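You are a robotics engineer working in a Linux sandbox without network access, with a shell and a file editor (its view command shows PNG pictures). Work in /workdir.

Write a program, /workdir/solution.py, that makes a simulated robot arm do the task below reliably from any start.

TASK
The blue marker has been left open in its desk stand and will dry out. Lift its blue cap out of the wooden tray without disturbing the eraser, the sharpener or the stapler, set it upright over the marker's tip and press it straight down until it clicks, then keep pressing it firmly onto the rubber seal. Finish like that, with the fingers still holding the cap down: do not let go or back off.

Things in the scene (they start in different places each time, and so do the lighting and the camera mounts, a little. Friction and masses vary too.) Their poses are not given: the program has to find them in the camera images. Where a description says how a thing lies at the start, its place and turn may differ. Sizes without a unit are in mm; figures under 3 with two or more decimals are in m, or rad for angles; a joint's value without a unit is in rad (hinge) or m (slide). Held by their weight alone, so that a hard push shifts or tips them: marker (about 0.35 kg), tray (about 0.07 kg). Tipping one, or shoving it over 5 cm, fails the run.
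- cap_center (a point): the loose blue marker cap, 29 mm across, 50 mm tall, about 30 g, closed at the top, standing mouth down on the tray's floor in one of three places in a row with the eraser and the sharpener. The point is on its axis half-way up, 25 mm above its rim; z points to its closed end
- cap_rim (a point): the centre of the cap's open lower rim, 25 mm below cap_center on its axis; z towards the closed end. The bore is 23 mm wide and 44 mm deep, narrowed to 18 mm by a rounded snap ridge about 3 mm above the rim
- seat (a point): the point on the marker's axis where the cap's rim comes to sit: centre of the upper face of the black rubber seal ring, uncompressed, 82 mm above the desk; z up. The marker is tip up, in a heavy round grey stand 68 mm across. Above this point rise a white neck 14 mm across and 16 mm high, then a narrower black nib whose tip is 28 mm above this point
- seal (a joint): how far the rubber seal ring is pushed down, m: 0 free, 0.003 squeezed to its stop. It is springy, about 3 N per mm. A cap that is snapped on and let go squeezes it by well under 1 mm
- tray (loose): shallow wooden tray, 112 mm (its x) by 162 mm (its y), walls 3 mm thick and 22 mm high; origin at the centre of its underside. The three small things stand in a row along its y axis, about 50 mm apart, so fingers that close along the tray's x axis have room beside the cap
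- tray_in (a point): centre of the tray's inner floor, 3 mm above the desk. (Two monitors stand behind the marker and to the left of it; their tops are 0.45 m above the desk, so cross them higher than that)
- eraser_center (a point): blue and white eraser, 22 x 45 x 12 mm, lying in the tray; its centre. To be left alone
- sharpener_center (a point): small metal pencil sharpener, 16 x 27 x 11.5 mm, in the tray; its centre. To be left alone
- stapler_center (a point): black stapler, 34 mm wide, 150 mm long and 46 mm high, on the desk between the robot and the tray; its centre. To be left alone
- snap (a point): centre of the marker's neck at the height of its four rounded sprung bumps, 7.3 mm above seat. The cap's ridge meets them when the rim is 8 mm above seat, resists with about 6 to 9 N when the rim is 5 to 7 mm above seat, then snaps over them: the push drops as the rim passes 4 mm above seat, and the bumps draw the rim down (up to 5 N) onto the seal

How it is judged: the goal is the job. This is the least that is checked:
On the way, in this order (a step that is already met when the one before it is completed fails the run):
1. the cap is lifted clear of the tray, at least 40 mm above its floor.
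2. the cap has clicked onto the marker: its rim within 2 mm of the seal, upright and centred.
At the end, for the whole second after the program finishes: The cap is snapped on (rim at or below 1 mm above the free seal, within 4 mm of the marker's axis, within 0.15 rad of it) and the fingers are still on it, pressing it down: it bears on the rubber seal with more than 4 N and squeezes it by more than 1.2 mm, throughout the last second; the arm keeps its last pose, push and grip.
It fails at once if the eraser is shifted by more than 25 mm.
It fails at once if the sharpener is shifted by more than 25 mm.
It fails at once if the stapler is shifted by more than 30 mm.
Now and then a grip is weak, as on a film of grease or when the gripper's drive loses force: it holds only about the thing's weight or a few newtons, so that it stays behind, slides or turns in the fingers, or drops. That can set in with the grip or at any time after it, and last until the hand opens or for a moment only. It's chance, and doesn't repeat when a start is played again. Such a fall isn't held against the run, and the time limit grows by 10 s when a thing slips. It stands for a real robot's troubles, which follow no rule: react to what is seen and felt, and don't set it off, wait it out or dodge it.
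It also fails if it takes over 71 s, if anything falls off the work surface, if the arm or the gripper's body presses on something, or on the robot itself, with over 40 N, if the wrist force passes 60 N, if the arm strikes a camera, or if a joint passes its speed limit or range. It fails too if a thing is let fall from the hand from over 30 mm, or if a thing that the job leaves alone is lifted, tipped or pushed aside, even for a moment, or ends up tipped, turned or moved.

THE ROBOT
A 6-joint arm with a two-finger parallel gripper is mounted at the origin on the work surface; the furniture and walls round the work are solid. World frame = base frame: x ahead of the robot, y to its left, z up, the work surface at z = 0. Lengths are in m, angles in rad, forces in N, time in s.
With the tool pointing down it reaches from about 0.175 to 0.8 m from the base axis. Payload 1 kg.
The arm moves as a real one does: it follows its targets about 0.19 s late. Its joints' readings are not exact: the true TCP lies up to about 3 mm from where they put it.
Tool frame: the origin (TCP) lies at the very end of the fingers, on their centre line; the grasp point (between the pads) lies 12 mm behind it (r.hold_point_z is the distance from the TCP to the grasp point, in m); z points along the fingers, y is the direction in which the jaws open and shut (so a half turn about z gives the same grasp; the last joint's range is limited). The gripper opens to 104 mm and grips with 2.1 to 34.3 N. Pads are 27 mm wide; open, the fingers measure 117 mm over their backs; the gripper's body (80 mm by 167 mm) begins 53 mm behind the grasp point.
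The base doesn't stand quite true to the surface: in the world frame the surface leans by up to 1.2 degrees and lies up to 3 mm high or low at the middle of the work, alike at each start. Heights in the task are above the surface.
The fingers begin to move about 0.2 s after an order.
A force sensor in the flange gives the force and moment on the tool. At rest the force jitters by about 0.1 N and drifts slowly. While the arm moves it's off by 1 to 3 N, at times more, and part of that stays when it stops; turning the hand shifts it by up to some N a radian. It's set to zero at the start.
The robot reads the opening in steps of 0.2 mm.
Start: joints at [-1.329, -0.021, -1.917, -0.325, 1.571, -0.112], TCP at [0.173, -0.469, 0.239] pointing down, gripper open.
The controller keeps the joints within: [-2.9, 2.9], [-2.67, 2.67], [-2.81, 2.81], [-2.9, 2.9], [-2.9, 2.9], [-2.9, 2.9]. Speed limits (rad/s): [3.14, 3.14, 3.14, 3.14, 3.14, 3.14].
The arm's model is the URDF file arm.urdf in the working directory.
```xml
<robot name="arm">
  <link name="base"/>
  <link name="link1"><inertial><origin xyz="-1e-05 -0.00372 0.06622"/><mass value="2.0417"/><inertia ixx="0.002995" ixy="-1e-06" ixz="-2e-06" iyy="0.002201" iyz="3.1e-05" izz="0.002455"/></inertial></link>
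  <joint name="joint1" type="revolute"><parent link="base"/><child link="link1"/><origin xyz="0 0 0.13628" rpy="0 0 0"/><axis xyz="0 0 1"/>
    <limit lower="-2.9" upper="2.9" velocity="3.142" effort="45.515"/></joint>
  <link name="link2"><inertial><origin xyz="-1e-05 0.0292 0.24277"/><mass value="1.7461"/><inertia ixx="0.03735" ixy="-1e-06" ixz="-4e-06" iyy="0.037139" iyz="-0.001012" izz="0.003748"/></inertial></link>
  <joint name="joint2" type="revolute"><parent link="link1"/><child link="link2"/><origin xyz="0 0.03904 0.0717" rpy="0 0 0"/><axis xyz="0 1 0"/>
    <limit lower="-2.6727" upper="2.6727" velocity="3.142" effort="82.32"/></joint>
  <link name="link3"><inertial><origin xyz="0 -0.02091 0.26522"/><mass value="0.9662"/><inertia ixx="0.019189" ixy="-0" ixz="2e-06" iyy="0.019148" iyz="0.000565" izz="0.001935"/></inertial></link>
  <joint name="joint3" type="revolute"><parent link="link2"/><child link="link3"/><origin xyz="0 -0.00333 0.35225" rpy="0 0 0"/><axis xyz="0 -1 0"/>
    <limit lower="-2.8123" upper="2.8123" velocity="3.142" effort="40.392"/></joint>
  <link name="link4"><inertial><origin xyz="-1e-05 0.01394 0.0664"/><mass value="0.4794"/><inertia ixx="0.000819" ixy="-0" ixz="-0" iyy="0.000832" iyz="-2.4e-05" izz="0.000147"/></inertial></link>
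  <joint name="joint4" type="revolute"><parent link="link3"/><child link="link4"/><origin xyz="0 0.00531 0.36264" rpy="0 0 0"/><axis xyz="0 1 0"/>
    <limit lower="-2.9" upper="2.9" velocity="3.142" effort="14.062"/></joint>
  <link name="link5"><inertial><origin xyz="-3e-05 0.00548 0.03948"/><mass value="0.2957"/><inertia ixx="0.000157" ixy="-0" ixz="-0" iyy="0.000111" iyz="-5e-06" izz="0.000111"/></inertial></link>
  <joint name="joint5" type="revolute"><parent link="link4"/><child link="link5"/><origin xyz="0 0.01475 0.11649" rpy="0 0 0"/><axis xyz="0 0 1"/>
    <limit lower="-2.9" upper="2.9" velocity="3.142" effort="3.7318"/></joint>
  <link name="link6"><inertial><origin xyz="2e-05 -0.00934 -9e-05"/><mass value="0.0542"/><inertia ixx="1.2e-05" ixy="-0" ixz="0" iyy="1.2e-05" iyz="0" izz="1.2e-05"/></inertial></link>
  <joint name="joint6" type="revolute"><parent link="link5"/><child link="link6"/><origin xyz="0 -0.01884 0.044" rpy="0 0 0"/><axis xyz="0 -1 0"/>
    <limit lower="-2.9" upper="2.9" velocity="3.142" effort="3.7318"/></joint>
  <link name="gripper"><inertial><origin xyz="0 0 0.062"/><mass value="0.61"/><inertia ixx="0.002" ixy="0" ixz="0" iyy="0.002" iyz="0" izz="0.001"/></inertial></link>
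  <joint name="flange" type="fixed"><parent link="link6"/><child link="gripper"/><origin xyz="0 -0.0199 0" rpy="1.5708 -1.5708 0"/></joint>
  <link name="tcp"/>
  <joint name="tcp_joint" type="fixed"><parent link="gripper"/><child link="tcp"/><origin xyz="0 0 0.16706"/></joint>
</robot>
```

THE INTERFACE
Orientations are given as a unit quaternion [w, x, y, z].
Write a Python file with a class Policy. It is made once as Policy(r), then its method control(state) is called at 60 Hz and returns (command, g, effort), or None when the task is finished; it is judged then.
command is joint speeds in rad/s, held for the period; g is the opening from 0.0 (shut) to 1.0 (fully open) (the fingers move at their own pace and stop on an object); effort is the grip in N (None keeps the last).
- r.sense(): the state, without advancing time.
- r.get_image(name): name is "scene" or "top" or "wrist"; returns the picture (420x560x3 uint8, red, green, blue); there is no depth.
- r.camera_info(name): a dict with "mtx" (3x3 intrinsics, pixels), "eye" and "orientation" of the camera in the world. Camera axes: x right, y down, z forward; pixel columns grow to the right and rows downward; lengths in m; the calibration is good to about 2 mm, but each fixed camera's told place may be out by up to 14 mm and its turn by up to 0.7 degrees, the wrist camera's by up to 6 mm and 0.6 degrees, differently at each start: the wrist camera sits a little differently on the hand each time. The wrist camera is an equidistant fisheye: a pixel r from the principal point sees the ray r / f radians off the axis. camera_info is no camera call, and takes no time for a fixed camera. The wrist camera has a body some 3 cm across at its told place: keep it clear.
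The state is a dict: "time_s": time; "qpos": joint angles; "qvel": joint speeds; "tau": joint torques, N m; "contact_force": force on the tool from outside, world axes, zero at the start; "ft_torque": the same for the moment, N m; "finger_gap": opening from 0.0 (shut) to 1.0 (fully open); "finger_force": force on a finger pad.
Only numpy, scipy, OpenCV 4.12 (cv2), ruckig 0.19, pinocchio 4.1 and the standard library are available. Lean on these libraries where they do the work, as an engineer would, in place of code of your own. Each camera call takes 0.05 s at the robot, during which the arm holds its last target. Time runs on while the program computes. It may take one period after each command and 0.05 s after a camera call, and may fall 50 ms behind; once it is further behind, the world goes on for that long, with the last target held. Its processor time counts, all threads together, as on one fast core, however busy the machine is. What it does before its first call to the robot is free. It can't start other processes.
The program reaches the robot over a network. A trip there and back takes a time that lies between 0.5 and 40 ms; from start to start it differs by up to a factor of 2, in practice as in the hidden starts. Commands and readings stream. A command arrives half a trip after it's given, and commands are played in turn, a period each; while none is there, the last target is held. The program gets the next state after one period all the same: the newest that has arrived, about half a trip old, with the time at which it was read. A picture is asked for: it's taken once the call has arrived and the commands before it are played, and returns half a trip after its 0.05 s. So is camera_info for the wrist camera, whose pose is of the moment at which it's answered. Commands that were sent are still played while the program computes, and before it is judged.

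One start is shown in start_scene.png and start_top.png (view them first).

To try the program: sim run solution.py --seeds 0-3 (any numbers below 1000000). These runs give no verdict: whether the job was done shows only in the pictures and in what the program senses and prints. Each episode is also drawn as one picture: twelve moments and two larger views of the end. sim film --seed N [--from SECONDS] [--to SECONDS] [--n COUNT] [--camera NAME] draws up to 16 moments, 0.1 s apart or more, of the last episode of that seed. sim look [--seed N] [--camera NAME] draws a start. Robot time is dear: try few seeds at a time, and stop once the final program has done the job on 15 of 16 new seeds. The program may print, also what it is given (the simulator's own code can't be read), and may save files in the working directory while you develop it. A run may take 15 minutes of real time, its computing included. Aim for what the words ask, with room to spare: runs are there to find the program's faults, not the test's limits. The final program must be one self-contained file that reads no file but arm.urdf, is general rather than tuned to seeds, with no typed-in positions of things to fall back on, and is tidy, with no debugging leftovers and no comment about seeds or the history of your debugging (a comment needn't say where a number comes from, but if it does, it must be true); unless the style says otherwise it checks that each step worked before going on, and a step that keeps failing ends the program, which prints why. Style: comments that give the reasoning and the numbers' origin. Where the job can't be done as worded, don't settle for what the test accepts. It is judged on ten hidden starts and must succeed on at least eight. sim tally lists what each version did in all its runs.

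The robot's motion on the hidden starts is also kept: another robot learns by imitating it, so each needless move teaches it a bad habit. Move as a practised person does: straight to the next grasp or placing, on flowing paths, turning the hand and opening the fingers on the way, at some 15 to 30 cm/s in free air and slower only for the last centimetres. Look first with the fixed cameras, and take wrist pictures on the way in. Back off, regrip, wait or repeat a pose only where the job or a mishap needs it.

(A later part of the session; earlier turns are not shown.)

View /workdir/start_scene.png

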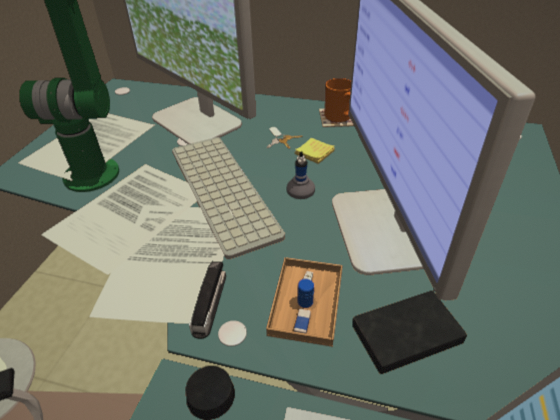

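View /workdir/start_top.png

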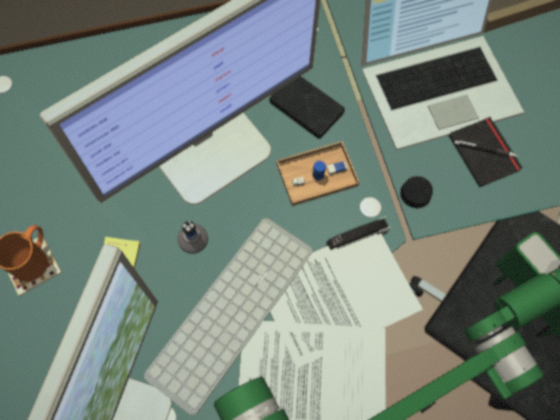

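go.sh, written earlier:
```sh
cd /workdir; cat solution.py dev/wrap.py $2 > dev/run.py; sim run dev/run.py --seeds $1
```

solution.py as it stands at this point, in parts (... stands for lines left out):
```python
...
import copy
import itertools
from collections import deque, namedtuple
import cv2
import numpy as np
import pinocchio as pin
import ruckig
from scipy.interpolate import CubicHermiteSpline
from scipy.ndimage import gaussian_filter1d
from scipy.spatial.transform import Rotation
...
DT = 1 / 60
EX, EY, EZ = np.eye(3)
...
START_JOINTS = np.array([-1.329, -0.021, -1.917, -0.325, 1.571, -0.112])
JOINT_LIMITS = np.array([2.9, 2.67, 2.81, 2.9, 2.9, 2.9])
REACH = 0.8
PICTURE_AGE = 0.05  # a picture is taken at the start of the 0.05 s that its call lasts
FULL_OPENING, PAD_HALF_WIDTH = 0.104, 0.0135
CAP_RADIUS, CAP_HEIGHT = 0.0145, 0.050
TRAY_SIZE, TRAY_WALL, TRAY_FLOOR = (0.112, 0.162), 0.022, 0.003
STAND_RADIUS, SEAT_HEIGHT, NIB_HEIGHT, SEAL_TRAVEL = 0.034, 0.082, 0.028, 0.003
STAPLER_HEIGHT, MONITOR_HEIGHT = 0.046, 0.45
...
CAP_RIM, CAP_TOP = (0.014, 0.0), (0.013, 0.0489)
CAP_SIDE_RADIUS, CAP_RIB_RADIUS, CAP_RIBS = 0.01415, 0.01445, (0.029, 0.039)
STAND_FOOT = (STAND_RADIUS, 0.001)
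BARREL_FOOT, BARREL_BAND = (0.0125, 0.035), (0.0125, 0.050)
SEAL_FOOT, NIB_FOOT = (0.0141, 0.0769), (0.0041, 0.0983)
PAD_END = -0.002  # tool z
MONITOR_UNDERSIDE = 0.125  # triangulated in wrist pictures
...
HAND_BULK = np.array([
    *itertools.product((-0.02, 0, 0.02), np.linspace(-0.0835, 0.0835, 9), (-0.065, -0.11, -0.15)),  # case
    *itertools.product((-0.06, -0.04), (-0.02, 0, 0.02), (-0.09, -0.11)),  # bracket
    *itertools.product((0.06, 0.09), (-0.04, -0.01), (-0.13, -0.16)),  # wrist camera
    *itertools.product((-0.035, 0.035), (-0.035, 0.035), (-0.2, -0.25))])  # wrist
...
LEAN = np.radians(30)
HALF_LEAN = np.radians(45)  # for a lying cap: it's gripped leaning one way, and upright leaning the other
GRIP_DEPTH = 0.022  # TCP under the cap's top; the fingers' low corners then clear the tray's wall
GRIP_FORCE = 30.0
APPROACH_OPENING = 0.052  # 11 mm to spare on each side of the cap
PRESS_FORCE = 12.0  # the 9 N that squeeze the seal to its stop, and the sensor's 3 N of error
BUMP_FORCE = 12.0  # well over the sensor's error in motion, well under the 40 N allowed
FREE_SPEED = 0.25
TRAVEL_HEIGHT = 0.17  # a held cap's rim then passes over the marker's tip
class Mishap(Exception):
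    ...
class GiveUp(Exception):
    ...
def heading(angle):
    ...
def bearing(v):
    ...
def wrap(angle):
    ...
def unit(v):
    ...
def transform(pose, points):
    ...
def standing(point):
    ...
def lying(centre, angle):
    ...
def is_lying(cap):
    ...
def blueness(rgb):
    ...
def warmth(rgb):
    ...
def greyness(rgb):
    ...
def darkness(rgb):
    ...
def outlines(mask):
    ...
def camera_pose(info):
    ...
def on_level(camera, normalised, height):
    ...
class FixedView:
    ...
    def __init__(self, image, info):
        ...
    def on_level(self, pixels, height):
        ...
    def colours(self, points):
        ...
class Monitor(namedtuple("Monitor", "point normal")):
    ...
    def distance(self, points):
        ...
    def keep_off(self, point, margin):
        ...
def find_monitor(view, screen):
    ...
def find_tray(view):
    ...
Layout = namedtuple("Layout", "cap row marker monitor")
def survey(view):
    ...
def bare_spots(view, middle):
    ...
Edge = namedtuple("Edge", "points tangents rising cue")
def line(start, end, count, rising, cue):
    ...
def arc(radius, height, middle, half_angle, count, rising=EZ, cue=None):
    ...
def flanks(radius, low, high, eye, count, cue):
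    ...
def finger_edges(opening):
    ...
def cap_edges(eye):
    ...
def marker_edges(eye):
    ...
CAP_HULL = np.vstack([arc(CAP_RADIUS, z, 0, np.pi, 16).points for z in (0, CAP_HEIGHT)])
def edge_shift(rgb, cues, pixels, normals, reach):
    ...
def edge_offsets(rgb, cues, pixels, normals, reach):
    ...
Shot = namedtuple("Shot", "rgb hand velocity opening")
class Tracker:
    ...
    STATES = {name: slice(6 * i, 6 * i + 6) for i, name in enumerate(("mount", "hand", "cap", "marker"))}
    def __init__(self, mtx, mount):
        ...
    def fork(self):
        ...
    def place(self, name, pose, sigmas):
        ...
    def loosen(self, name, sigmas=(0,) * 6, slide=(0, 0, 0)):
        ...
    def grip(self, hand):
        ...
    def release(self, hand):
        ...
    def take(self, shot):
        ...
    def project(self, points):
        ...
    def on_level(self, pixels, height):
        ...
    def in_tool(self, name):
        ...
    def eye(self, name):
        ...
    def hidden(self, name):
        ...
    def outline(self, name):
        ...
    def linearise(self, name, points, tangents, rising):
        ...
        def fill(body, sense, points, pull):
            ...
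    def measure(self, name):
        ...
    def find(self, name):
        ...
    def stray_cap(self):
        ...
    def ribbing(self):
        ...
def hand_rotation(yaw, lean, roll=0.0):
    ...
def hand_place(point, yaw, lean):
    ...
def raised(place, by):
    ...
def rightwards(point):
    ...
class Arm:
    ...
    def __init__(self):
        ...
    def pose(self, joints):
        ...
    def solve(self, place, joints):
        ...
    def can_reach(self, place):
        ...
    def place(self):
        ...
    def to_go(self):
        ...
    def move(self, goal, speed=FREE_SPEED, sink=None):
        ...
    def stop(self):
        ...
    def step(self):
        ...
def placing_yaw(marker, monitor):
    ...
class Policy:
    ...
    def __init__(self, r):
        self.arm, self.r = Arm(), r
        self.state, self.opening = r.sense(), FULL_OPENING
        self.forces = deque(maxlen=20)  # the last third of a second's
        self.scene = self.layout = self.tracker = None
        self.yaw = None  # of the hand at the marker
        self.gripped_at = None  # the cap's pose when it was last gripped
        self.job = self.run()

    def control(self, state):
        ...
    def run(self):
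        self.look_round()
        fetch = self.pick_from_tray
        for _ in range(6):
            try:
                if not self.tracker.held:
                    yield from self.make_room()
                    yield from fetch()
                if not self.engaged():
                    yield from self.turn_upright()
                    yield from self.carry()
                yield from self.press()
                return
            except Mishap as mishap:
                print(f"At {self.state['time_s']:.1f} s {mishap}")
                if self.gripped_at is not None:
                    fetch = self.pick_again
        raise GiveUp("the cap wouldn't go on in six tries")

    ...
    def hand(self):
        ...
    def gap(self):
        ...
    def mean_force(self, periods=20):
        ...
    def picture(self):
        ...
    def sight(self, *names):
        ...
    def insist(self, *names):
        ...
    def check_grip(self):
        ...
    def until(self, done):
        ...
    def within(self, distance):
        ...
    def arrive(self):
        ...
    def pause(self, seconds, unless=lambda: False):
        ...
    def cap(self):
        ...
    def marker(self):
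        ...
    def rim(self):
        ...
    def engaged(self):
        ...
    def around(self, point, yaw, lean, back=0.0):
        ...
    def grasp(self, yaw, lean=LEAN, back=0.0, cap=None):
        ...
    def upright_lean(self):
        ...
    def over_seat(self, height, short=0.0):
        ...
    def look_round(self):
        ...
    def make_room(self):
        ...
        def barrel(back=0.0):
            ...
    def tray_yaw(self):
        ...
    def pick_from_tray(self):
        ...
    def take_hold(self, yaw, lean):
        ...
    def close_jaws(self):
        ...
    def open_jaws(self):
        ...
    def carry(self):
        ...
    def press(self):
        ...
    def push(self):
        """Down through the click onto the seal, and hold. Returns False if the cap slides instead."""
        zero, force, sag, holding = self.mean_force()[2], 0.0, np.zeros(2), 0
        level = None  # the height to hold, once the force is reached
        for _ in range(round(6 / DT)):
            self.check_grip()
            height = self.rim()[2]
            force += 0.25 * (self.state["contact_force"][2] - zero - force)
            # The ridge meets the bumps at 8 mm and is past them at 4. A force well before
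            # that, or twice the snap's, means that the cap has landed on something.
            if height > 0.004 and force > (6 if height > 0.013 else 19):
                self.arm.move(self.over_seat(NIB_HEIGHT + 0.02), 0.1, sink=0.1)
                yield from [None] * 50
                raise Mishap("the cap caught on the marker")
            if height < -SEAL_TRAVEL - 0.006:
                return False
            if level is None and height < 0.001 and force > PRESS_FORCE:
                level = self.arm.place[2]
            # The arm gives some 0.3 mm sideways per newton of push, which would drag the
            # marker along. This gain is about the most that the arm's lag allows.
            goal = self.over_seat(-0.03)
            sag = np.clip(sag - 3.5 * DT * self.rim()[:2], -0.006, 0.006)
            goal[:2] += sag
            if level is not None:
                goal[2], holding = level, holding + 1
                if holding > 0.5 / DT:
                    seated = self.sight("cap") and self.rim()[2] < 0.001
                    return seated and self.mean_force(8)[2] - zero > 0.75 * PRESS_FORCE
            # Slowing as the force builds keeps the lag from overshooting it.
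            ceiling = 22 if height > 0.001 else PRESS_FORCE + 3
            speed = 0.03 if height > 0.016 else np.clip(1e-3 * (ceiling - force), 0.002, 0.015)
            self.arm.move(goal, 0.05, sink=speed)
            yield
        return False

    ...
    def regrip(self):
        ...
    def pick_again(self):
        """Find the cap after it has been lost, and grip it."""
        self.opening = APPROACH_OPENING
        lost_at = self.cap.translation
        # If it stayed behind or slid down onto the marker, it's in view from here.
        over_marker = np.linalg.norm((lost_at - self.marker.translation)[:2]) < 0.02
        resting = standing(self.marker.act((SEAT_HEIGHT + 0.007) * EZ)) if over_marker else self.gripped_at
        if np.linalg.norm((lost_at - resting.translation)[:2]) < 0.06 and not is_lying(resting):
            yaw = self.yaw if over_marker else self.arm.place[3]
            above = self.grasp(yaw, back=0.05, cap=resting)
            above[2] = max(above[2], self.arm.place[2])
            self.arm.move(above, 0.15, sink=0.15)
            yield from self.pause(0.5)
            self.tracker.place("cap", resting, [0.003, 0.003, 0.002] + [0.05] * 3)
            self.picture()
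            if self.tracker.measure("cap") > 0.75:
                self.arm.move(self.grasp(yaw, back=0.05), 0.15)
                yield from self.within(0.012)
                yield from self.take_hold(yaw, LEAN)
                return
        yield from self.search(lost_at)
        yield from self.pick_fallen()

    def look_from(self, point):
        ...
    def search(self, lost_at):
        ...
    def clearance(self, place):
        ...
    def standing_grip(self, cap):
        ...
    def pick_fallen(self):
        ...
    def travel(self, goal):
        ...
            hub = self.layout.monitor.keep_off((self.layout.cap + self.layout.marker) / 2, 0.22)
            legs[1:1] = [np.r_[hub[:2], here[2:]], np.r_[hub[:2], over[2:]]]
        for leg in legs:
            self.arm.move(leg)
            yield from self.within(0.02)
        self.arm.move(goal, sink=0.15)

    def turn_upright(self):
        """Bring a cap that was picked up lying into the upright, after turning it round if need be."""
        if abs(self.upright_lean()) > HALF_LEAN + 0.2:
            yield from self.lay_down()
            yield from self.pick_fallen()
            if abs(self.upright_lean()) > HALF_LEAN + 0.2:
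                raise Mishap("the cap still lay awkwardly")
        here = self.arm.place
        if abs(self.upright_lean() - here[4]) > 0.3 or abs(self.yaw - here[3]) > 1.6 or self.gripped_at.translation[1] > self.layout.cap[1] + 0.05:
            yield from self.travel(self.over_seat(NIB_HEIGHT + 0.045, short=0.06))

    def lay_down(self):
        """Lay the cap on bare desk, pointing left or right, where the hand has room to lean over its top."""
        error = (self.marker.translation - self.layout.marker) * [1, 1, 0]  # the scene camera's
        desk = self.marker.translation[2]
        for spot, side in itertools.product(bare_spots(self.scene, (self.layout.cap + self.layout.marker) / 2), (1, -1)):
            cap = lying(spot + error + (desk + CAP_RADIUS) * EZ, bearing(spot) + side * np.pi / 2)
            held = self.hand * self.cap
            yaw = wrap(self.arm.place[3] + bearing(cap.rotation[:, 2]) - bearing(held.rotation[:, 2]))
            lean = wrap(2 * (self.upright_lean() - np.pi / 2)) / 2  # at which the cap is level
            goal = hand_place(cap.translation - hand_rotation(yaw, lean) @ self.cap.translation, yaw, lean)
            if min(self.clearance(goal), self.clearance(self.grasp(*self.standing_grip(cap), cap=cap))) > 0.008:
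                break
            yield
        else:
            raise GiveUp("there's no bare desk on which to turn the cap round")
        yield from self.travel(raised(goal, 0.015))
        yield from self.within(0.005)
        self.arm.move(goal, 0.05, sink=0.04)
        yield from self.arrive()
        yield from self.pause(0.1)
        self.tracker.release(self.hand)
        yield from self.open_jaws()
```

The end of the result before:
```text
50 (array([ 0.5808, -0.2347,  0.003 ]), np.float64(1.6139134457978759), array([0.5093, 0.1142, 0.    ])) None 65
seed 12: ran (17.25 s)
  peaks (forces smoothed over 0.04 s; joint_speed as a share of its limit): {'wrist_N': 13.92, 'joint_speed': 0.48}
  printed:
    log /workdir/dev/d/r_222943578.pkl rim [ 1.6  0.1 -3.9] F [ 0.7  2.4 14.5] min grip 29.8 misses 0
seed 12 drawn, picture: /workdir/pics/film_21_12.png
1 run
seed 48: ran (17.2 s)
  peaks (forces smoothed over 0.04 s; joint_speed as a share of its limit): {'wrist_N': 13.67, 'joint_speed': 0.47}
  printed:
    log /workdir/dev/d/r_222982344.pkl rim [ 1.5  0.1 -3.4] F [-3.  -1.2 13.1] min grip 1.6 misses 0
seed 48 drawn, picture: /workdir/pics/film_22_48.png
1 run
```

```bash
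cd /workdir/dev; python show.py - 12 0 | grep -v fingers
```

View /workdir/pics/film_22_48.png

```text
1 2.68 v0.29 marker True 0.98 [623.1 164.4   4.3] [ 0.1 -0.3] [1.4 1.8 1.1 7.9 7.9] 12
2 3.09 v0.21 marker True 0.96 [621.  163.1   4.4] [ 0.3 -0.3] [0.7 0.6 0.9 5.8 6.4] 8
3 5.07 v0.01 marker True 0.88 [594.4 153.1   5.4] [ 0.2 -0.4] [0.4 0.3 0.4 5.1 6.2] 12
4 7.12 v0.25 cap True 1.0 [ 600.  -237.2    5.5] [ 0.1 -0.4] [0.4 1.6 0.9 7.9 5.3] 8
5 7.65 v0.07 cap True 1.0 [ 599.3 -234.8    4.6] [ 0.3 -0.2] [0.3 0.7 0.6 7.3 4.4] 4
6 8.11 v0.14 cap True 0.99 [ 599.  -234.3    4.8] [ 0.4 -0.3] [0.2 0.5 0.5 6.6 3.8] 4
7 10.62 v0.24 cap True 0.89 [20.4  0.1 22.2] [-28.1   0. ] [ 0.3  0.1  0.5  2.9 11.5] 5
7 10.62 v0.24 marker True 0.94 [594.  153.1   5.6] [-0.1 -0.6] [0.3 0.3 0.3 3.6 3.5] 4
8 11.03 v0.13 cap True 1.0 [20.3  0.1 22.4] [-27.8   0. ] [ 0.2  0.1  0.4  2.9 10.8] 7
8 11.03 v0.13 marker True 0.94 [594.1 153.1   5.6] [-0.1 -0.5] [0.3 0.3 0.3 2.7 2.7] 4
9 11.6 v0.05 cap True 1.0 [20.3  0.1 22.4] [-27.7   0. ] [ 0.2  0.1  0.4  2.9 10.4] 3
9 11.6 v0.05 marker True 0.9 [594.1 153.    5.6] [-0.1 -0.6] [0.3 0.3 0.3 2.3 2.4] 8
10 15.9 v0.00 cap True 0.89 [20.3  0.1 22.2] [-27.6  -0. ] [ 0.2  0.1  0.4  2.8 10. ] 7
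0.33 [ 189.7 -452.3  231.3] [-17.3 -13.9   4.2] rim nan [-1.6 -0.8  0. ] gap 104.0 ff 0.0
0.53 [ 221.4 -407.1  223.3] [-30.7 -41.7   7.5] rim nan [-0.  -2.1  0.4] gap 61.7 ff 0.0
0.73 [ 253.2 -357.1  215.3] [-32.4 -50.3   7.9] rim nan [ 1.  -1.9  0.5] gap 52.2 ff 0.0
0.93 [ 285.  -307.1  207.3] [-32.2 -51.6   8.1] rim nan [-1.3 -1.7 -1.3] gap 52.0 ff 0.0
1.13 [ 316.7 -257.1  199.3] [-31.2 -51.1   8.1] rim nan [-0.5 -1.4 -1.1] gap 52.0 ff 0.0
1.33 [ 348.5 -207.1  191.3] [-31.3 -50.8   7.8] rim nan [-0.4 -0.5  0.1] gap 52.0 ff 0.0
1.53 [ 380.3 -157.1  183.3] [-31.4 -51.    7.7] rim nan [-2.2  0.1 -1.1] gap 52.0 ff 0.0
1.73 [ 412.  -107.1  175.3] [-31.3 -51.3   8. ] rim nan [-3.7 -1.2 -1.6] gap 52.0 ff 0.0
1.93 [443.8 -57.1 167.3] [-31.  -51.8   8.2] rim nan [-2.4  0.4  1.5] gap 52.0 ff 0.0
2.13 [475.6  -7.1 159.3] [-30.6 -52.1   8.1] rim nan [-2.7 -0.2 -0.3] gap 52.0 ff 0.0
2.33 [507.3  42.9 151.3] [-30.2 -52.3   8.2] rim nan [-3.5 -3.6 -2.3] gap 52.0 ff 0.0
2.53 [539.1  92.2 143.3] [-31.4 -51.2   7.2] rim nan [-2.1 -2.3 -2.8] gap 52.0 ff 0.0
2.80 [567.5 121.4 129.5] [-23.4 -24.7  11.8] rim nan [-2.6 -1.1 -0.6] gap 52.0 ff 0.0
3.00 [592.9 143.7 100.4] [-25.6 -22.5  26.7] rim nan [-2.  -1.1 -0.2] gap 52.0 ff 0.0
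3.26 [606.3 154.3  83.9] [-13.5  -9.1  15.8] rim nan [-2.5 -0.6 -0.7] gap 52.0 ff 0.0
3.46 [617.2 160.2  67.9] [-12.1  -5.6  16.1] rim nan [-2.9 -0.5 -0.4] gap 52.0 ff 0.0
3.66 [627.4 166.   53.9] [-11.2  -5.   14.2] rim nan [-2.  -0.3 -0.7] gap 52.0 ff 0.0
3.86 [627.8 166.3  53.6] [-2.9 -0.7  2.9] rim nan [-3.1 -0.7 -1.5] gap 52.0 ff 0.0
4.06 [627.8 166.3  53.6] [-0.2 -0.3  0.5] rim nan [-1.9 -1.7 -0.9] gap 28.2 ff 31.4
4.26 [619.2 162.7  53.6] [8.  3.4 0.4] rim nan [-1.9 -0.3 -0.6] gap 27.6 ff 30.1
4.46 [609.2 159.   53.6] [10.5  4.7  0.4] rim nan [-0.5  0.1  0.9] gap 27.6 ff 30.1
4.66 [600.1 155.3  53.6] [9.6 4.3 0.4] rim nan [-0.6  0.3  1.1] gap 27.6 ff 30.1
4.86 [599.9 155.2  53.6] [2.2 1.4 0.4] rim nan [-0.7 -0.7  1.6] gap 27.6 ff 30.0
5.12 [598.8 154.   54.7] [ 0.9  0.2 -2.6] rim nan [-1.8 -0.4 -1. ] gap 51.0 ff 0.0
5.32 [579.1 143.4  79.3] [ 16.5   9.1 -22.8] rim nan [-1.6 -0.7 -1.4] gap 52.0 ff 0.0
5.52 [556.6 132.1 119.6] [ 22.1  11.1 -36.9] rim nan [-3.1 -1.6 -1.3] gap 52.0 ff 0.0
5.72 [554.2  99.6 130.9] [  5.9  30.7 -14.2] rim nan [-3.3 -0.2 -1.4] gap 52.0 ff 0.0
5.92 [560.1  49.6 128.3] [-3.6 47.7 -0.4] rim nan [-1.2 -0.1 -1.4] gap 52.0 ff 0.0
6.12 [566.   -0.4 125.7] [-6.  50.8  0.1] rim nan [-3.5  1.3 -0.2] gap 52.0 ff 0.0
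6.32 [572.  -50.4 123.1] [-6.  51.1  0.1] rim nan [-2.2 -0.  -1.1] gap 52.0 ff 0.0
6.52 [ 577.9 -100.4  120.5] [-5.8 51.2  0.8] rim nan [-2.5 -0.3 -1.9] gap 52.0 ff 0.0
6.72 [ 583.8 -150.4  117.9] [-5.5 51.2  2. ] rim nan [-1.2 -0.9 -1.6] gap 52.0 ff 0.0
6.92 [ 589.8 -200.4  115.3] [-5.5 51.3  2.3] rim nan [-1.7 -0.2 -1.4] gap 52.0 ff 0.0
7.18 [ 594.6 -248.4  110.7] [-3.7 34.1  4.3] rim nan [ 0.1 -0.4 -0.4] gap 52.0 ff 0.0
7.38 [ 596.8 -271.2   96.4] [-2.6 23.9 13.3] rim nan [ 1.4 -1.4 -0.7] gap 52.0 ff 0.0
7.58 [ 599.  -262.5   82.1] [-4.  -6.7 15. ] rim nan [-0.8 -1.1 -1.1] gap 52.0 ff 0.0
7.85 [ 599.4 -242.5   62.6] [ -0.1 -19.3  19.2] rim nan [-0.4 -0.1  0.2] gap 52.0 ff 0.0
8.05 [ 599.3 -229.2   42.6] [  0.7 -13.3  20.3] rim nan [-0.5 -0.2  0.6] gap 52.0 ff 0.0
8.31 [ 599.2 -228.7   32.8] [ 1.1 -0.2  9.9] rim nan [-0.7 -0.9 -0.6] gap 52.0 ff 0.0
8.51 [ 599.2 -228.7   32.8] [0.4 0.4 1.8] rim nan [-1.3 -0.1 -0.7] gap 52.0 ff 0.0
8.71 [ 599.2 -228.7   33. ] [0.5 0.4 0.2] rim -82.6 [-0.2 -1.  -0. ] gap 28.6 ff 30.0
8.91 [ 599.2 -228.7   52.2] [ -0.2   0.6 -18.9] rim -82.5 [-0.8 -0.3 -1.7] gap 27.8 ff 12.6
9.11 [ 596.4 -219.3   87.5] [  1.3  -8.3 -34.7] rim -63.0 [-0.8 -1.2 -2.1] gap 27.6 ff 30.0
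9.31 [ 592.5 -179.4  101.6] [  3.9 -41.2 -16.1] rim -30.2 [ 0.1 -1.  -1.7] gap 27.6 ff 30.0
9.51 [ 588.5 -129.4  114.3] [  4.6 -53.4 -12.5] rim -14.0 [-2.  -0.8 -1. ] gap 27.6 ff 30.0
9.71 [584.6 -79.4 126.9] [  5.2 -54.9 -12.2] rim -1.0 [-1.5 -0.5 -0.8] gap 27.6 ff 30.0
9.91 [580.7 -29.4 139.5] [  5.7 -54.2 -12.2] rim 11.6 [-2.1  0.1 -0.3] gap 27.6 ff 30.0
10.11 [576.8  20.6 152.2] [  6.1 -52.  -12.1] rim 24.3 [ 0.2 -0.8 -2.7] gap 27.6 ff 30.0
10.31 [572.8  70.6 164.8] [  6.  -52.  -12.2] rim 36.8 [-1.4 -2.8 -1.1] gap 27.6 ff 30.0
10.51 [568.9 117.1 177.4] [  5.9 -48.3 -12.2] rim 49.4 [-2.1 -2.4 -1.6] gap 27.6 ff 30.0
10.77 [574.4 138.4 182.3] [ -4.1 -20.7  -3. ] rim 62.3 [-1.9 -0.8 -2.2] gap 27.6 ff 30.0
10.97 [597.8 153.2 180.5] [-19.8 -16.4   2.3] rim 66.0 [-3.3 -0.6 -1.3] gap 27.6 ff 30.0
11.23 [600.1 155.5 170. ] [-3.3 -3.6 10.4] rim 63.3 [-2.7 -1.5 -0.2] gap 27.6 ff 30.0
11.43 [600.1 155.5 158. ] [-0.4 -0.6 11.9] rim 52.8 [-2.2 -0.1 -0.8] gap 27.6 ff 30.0
11.70 [599.6 155.4 149. ] [1.2 0.2 7.4] rim 39.3 [-2.1 -1.  -1.2] gap 27.6 ff 30.0
11.90 [599.2 155.3 143. ] [0.8 0.2 6.5] rim 32.4 [-2.8 -0.8 -1.4] gap 27.6 ff 30.0
12.10 [599.4 155.3 137. ] [0.2 0.2 6.2] rim 26.2 [-2.6 -1.3 -1.2] gap 27.6 ff 30.0
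12.30 [599.7 155.3 131. ] [-0.1  0.2  6.1] rim 20.1 [-3.  -1.1 -0.9] gap 27.6 ff 30.0
12.50 [599.8 155.3 125.9] [-0.   0.2  5.1] rim 14.0 [-2.8 -1.1 -0.9] gap 27.6 ff 30.0
12.70 [599.9 155.3 123. ] [0.1 0.2 3.3] rim 9.3 [-3.  -0.3 -1.3] gap 27.6 ff 30.0
12.90 [599.7 155.1 120. ] [0.8 0.6 4.4] rim 7.4 [-2.6 -0.8  2.2] gap 27.6 ff 30.0
13.10 [599.  154.7 117. ] [2.3 1.3 6.6] rim 6.6 [-5.2 -1.   6.9] gap 27.6 ff 30.0
13.30 [597.7 154.2 114.2] [3.6 1.9 8.1] rim 5.3 [-4.9 -1.   7.8] gap 27.6 ff 30.0
13.50 [597.7 154.2 111.7] [0.7 0.6 3.7] rim -1.7 [-3.5 -1.5  3. ] gap 27.6 ff 30.0
13.70 [598.6 154.6 109.7] [0.1 0.3 4.3] rim -3.1 [-5.3 -1.7  6.7] gap 27.6 ff 30.0
13.90 [599.  154.8 108.4] [1.  0.3 5.2] rim -3.5 [-5.8 -1.4  8.7] gap 27.6 ff 30.0
14.10 [598.4 154.8 107.3] [2.5 0.6 6.3] rim -3.6 [-5.8 -1.9 10.1] gap 27.6 ff 30.0
14.30 [597.3 154.7 106.4] [3.9 0.8 7.1] rim -3.6 [-5.8 -1.7 10.1] gap 27.6 ff 30.0
14.50 [596.1 154.6 105.6] [4.8 0.9 8. ] rim -3.6 [-3.7 -1.   9.4] gap 27.6 ff 30.0
14.70 [595.1 154.5 104.6] [5.6 0.8 9.1] rim -3.5 [-0.2 -0.   9.1] gap 27.6 ff 30.0
14.90 [594.2 154.5 103.5] [ 6.1  0.8 10.2] rim -3.5 [ 0.6 -0.4  9.5] gap 27.6 ff 30.0
15.10 [594.  154.4 102.6] [ 6.4  0.8 11.1] rim -3.5 [ 0.2 -0.3 10. ] gap 27.6 ff 30.0
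15.30 [594.  154.4 101.8] [ 6.6  1.  11.8] rim -3.6 [-1.2 -0.5 11.6] gap 27.6 ff 30.0
15.50 [594.  154.3 101.8] [ 6.7  1.1 11.8] rim -3.6 [-2.6 -0.8 12.8] gap 27.6 ff 30.0
15.70 [594.  154.1 101.8] [ 6.7  1.2 11.8] rim -3.6 [-2.9 -1.  13.3] gap 27.6 ff 30.0
```

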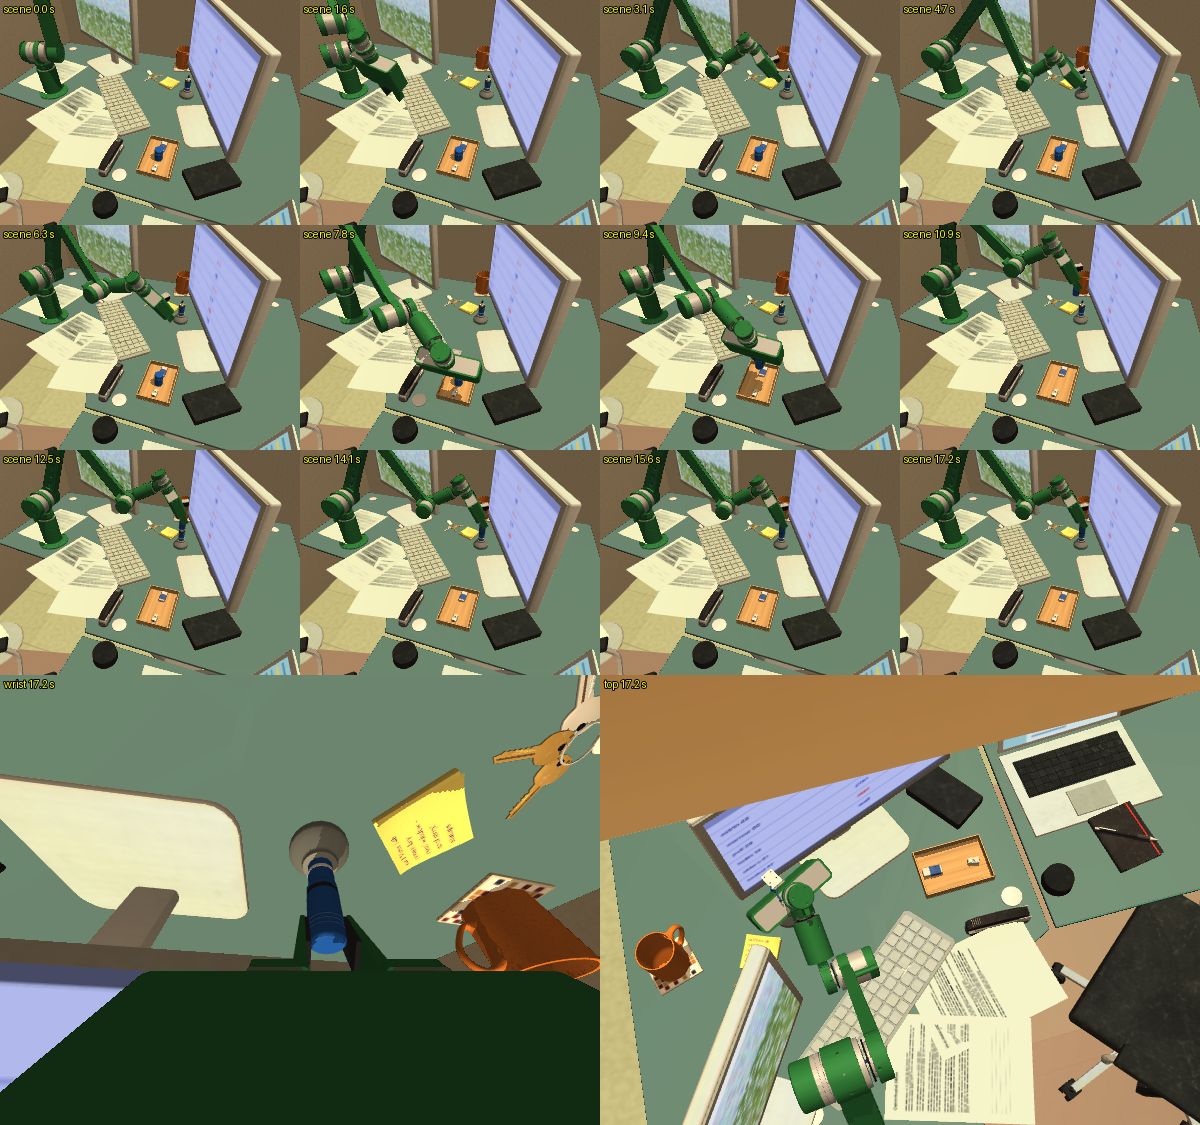

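```bash
cd /workdir; python - <<'E'
s=open('solution.py').read()
a=s.index("        here = self.arm.place\n        if abs(self.upright_lean() - here[4])");b=s.index("    def lay_down")
s=s[:a]+"        yield from self.travel(self.over_seat(NIB_HEIGHT + 0.045, short=0.06))\n\n"+s[b:]
s=s.replace('''                    yield from self.turn_upright()
                    yield from self.carry()''','''                    if self.has_fallen:
                        yield from self.bring_back()
                    yield from self.carry()''')
s=s.replace('''    def turn_upright(self):
        """Bring a cap that was picked up lying into the upright, after turning it round if need be."""''','''    def bring_back(self):
        """Take a cap that had fallen towards the marker, upright; by way of the desk if it's held awkwardly."""''')
s=s.replace('''        self.job = self.run()
''','''        self.has_fallen = False
        self.job = self.run()
''').replace('''        yield from self.search(lost_at)
''','''        self.has_fallen = True
        yield from self.search(lost_at)
''').replace("-0.006, 0.006)","-0.008, 0.008)")
open('solution.py','w').write(s)
E
cat > dev/inject.py <<'E'
_P=Policy
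class Policy(_P):
    t0=None;over=False
    def control(s,st):
        out=super().control(st)
        if out is None or s.over: return out
        v,g,e=out;t=st['time_s']
        if s.t0 is None and s.tracker.held: s.t0=t;s.delay=DELAY();print('inject',MODE,round(s.delay,2))
        if s.t0 is not None and t>s.t0+s.delay:
            if MODE=='open':
                g=.32
                if t>s.t0+s.delay+.35: s.over=True
            else:
                e=2.1
                if s.opening>0: s.over=True
        return v,g,e
E
(echo "MODE='open';DELAY=lambda:np.random.uniform(.5,1.6)"; cat dev/inject.py) > dev/i_drop.py
(echo "MODE='open';DELAY=lambda:0."; cat dev/inject.py) > dev/i_stay.py
(echo "MODE='weak';DELAY=lambda:np.random.uniform(1,2)"; cat dev/inject.py) > dev/i_weak.py
(echo "MODE='open';DELAY=lambda:np.random.uniform(2.6,3.2)"; cat dev/inject.py) > dev/i_late.py
sh dev/go.sh 5 dev/i_stay.py; sh dev/go.sh 6 dev/i_weak.py; sh dev/go.sh 7 dev/i_late.py; sh dev/go.sh 8-9 dev/i_drop.py
```

```text
seed 5: ran (12.86 s)
  peaks (forces smoothed over 0.04 s; joint_speed as a share of its limit): {'wrist_N': 13.88, 'joint_speed': 0.23}
  printed:
    inject open 0.0
    At 3.8 s the cap left the fingers
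    log /workdir/dev/d/r_223041265.pkl rim [ 1.1 -0.1 -1.6] F [ 3.5 -4.6 11.1] min grip 0.0 misses 0
seed 5 drawn, picture: /workdir/pics/film_23_5.png
1 run
seed 6: ran (13.14 s)
  peaks (forces smoothed over 0.04 s; joint_speed as a share of its limit): {'wrist_N': 13.5, 'joint_speed': 0.21}
  printed:
    inject weak 1.19
    At 8.6 s the cap slid in the fingers
    log /workdir/dev/d/r_223075937.pkl rim [ 2.1  1.4 -2.4] F [-1.8 -0.1 15.2] min grip 2.1 misses 2
seed 6 drawn, picture: /workdir/pics/film_24_6.png
1 run
seed 7: ran (11.06 s)
  peaks (forces smoothed over 0.04 s; joint_speed as a share of its limit): {'wrist_N': 14.94, 'joint_speed': 0.26}
  printed:
    inject open 2.67
    At 6.6 s the cap left the fingers
    log /workdir/dev/d/r_223108023.pkl rim [ 2.  -0.5  0.5] F [ 1.7 -4.4 12.4] min grip 0.0 misses 0
seed 7 drawn, picture: /workdir/pics/film_25_7.png
1 run
seed 8: stopped at 10.81 s: the force at the wrist passed 60 N (10.81 s)
  peaks (forces smoothed over 0.04 s; joint_speed as a share of its limit): {'wrist_N': 61.28, 'joint_speed': 0.39}
  printed:
    inject open 1.28
    At 5.2 s the cap left the fingers
      rib 0.59 fit 1.00 [ 0.541 -0.082  0.016] [-0.7   0.71 -0.02]
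      rib 0.80 fit 1.00 [ 0.542 -0.082  0.017] [-0.7   0.71 -0.03]
      rib -0.70 fit 0.97 [ 0.507 -0.047  0.015] [ 0.7  -0.71  0.  ]
      rib -0.85 fit 1.00 [ 0.508 -0.048  0.016] [ 0.71 -0.7  -0.01]
seed 9: ran (26.31 s, 0.05 s of it while the program computed)
  peaks (forces smoothed over 0.04 s; joint_speed as a share of its limit): {'wrist_N': 14.44, 'joint_speed': 0.45}
  printed:
    inject open 0.74
    At 4.7 s the cap left the fingers
      rib 0.89 fit 1.00 [ 0.588 -0.072  0.018] [ 0.61  0.79 -0.01]
      rib 0.76 fit 1.00 [ 0.588 -0.072  0.018] [ 0.61  0.8  -0.02]
      rib -0.87 fit 0.96 [ 0.618 -0.034  0.017] [-0.61 -0.79 -0.  ]
      rib -0.77 fit 1.00 [ 0.618 -0.034  0.017] [-0.61 -0.79  0.01]
    log /workdir/dev/d/r_223167716.pkl rim [ 1.8  0.2 -3.2] F [0.9 0.1 9.1] min grip 0.0 misses 2
seed 8 drawn, picture: /workdir/pics/film_27_8.png
seed 9 drawn, picture: /workdir/pics/film_27_9.png
2 run
```

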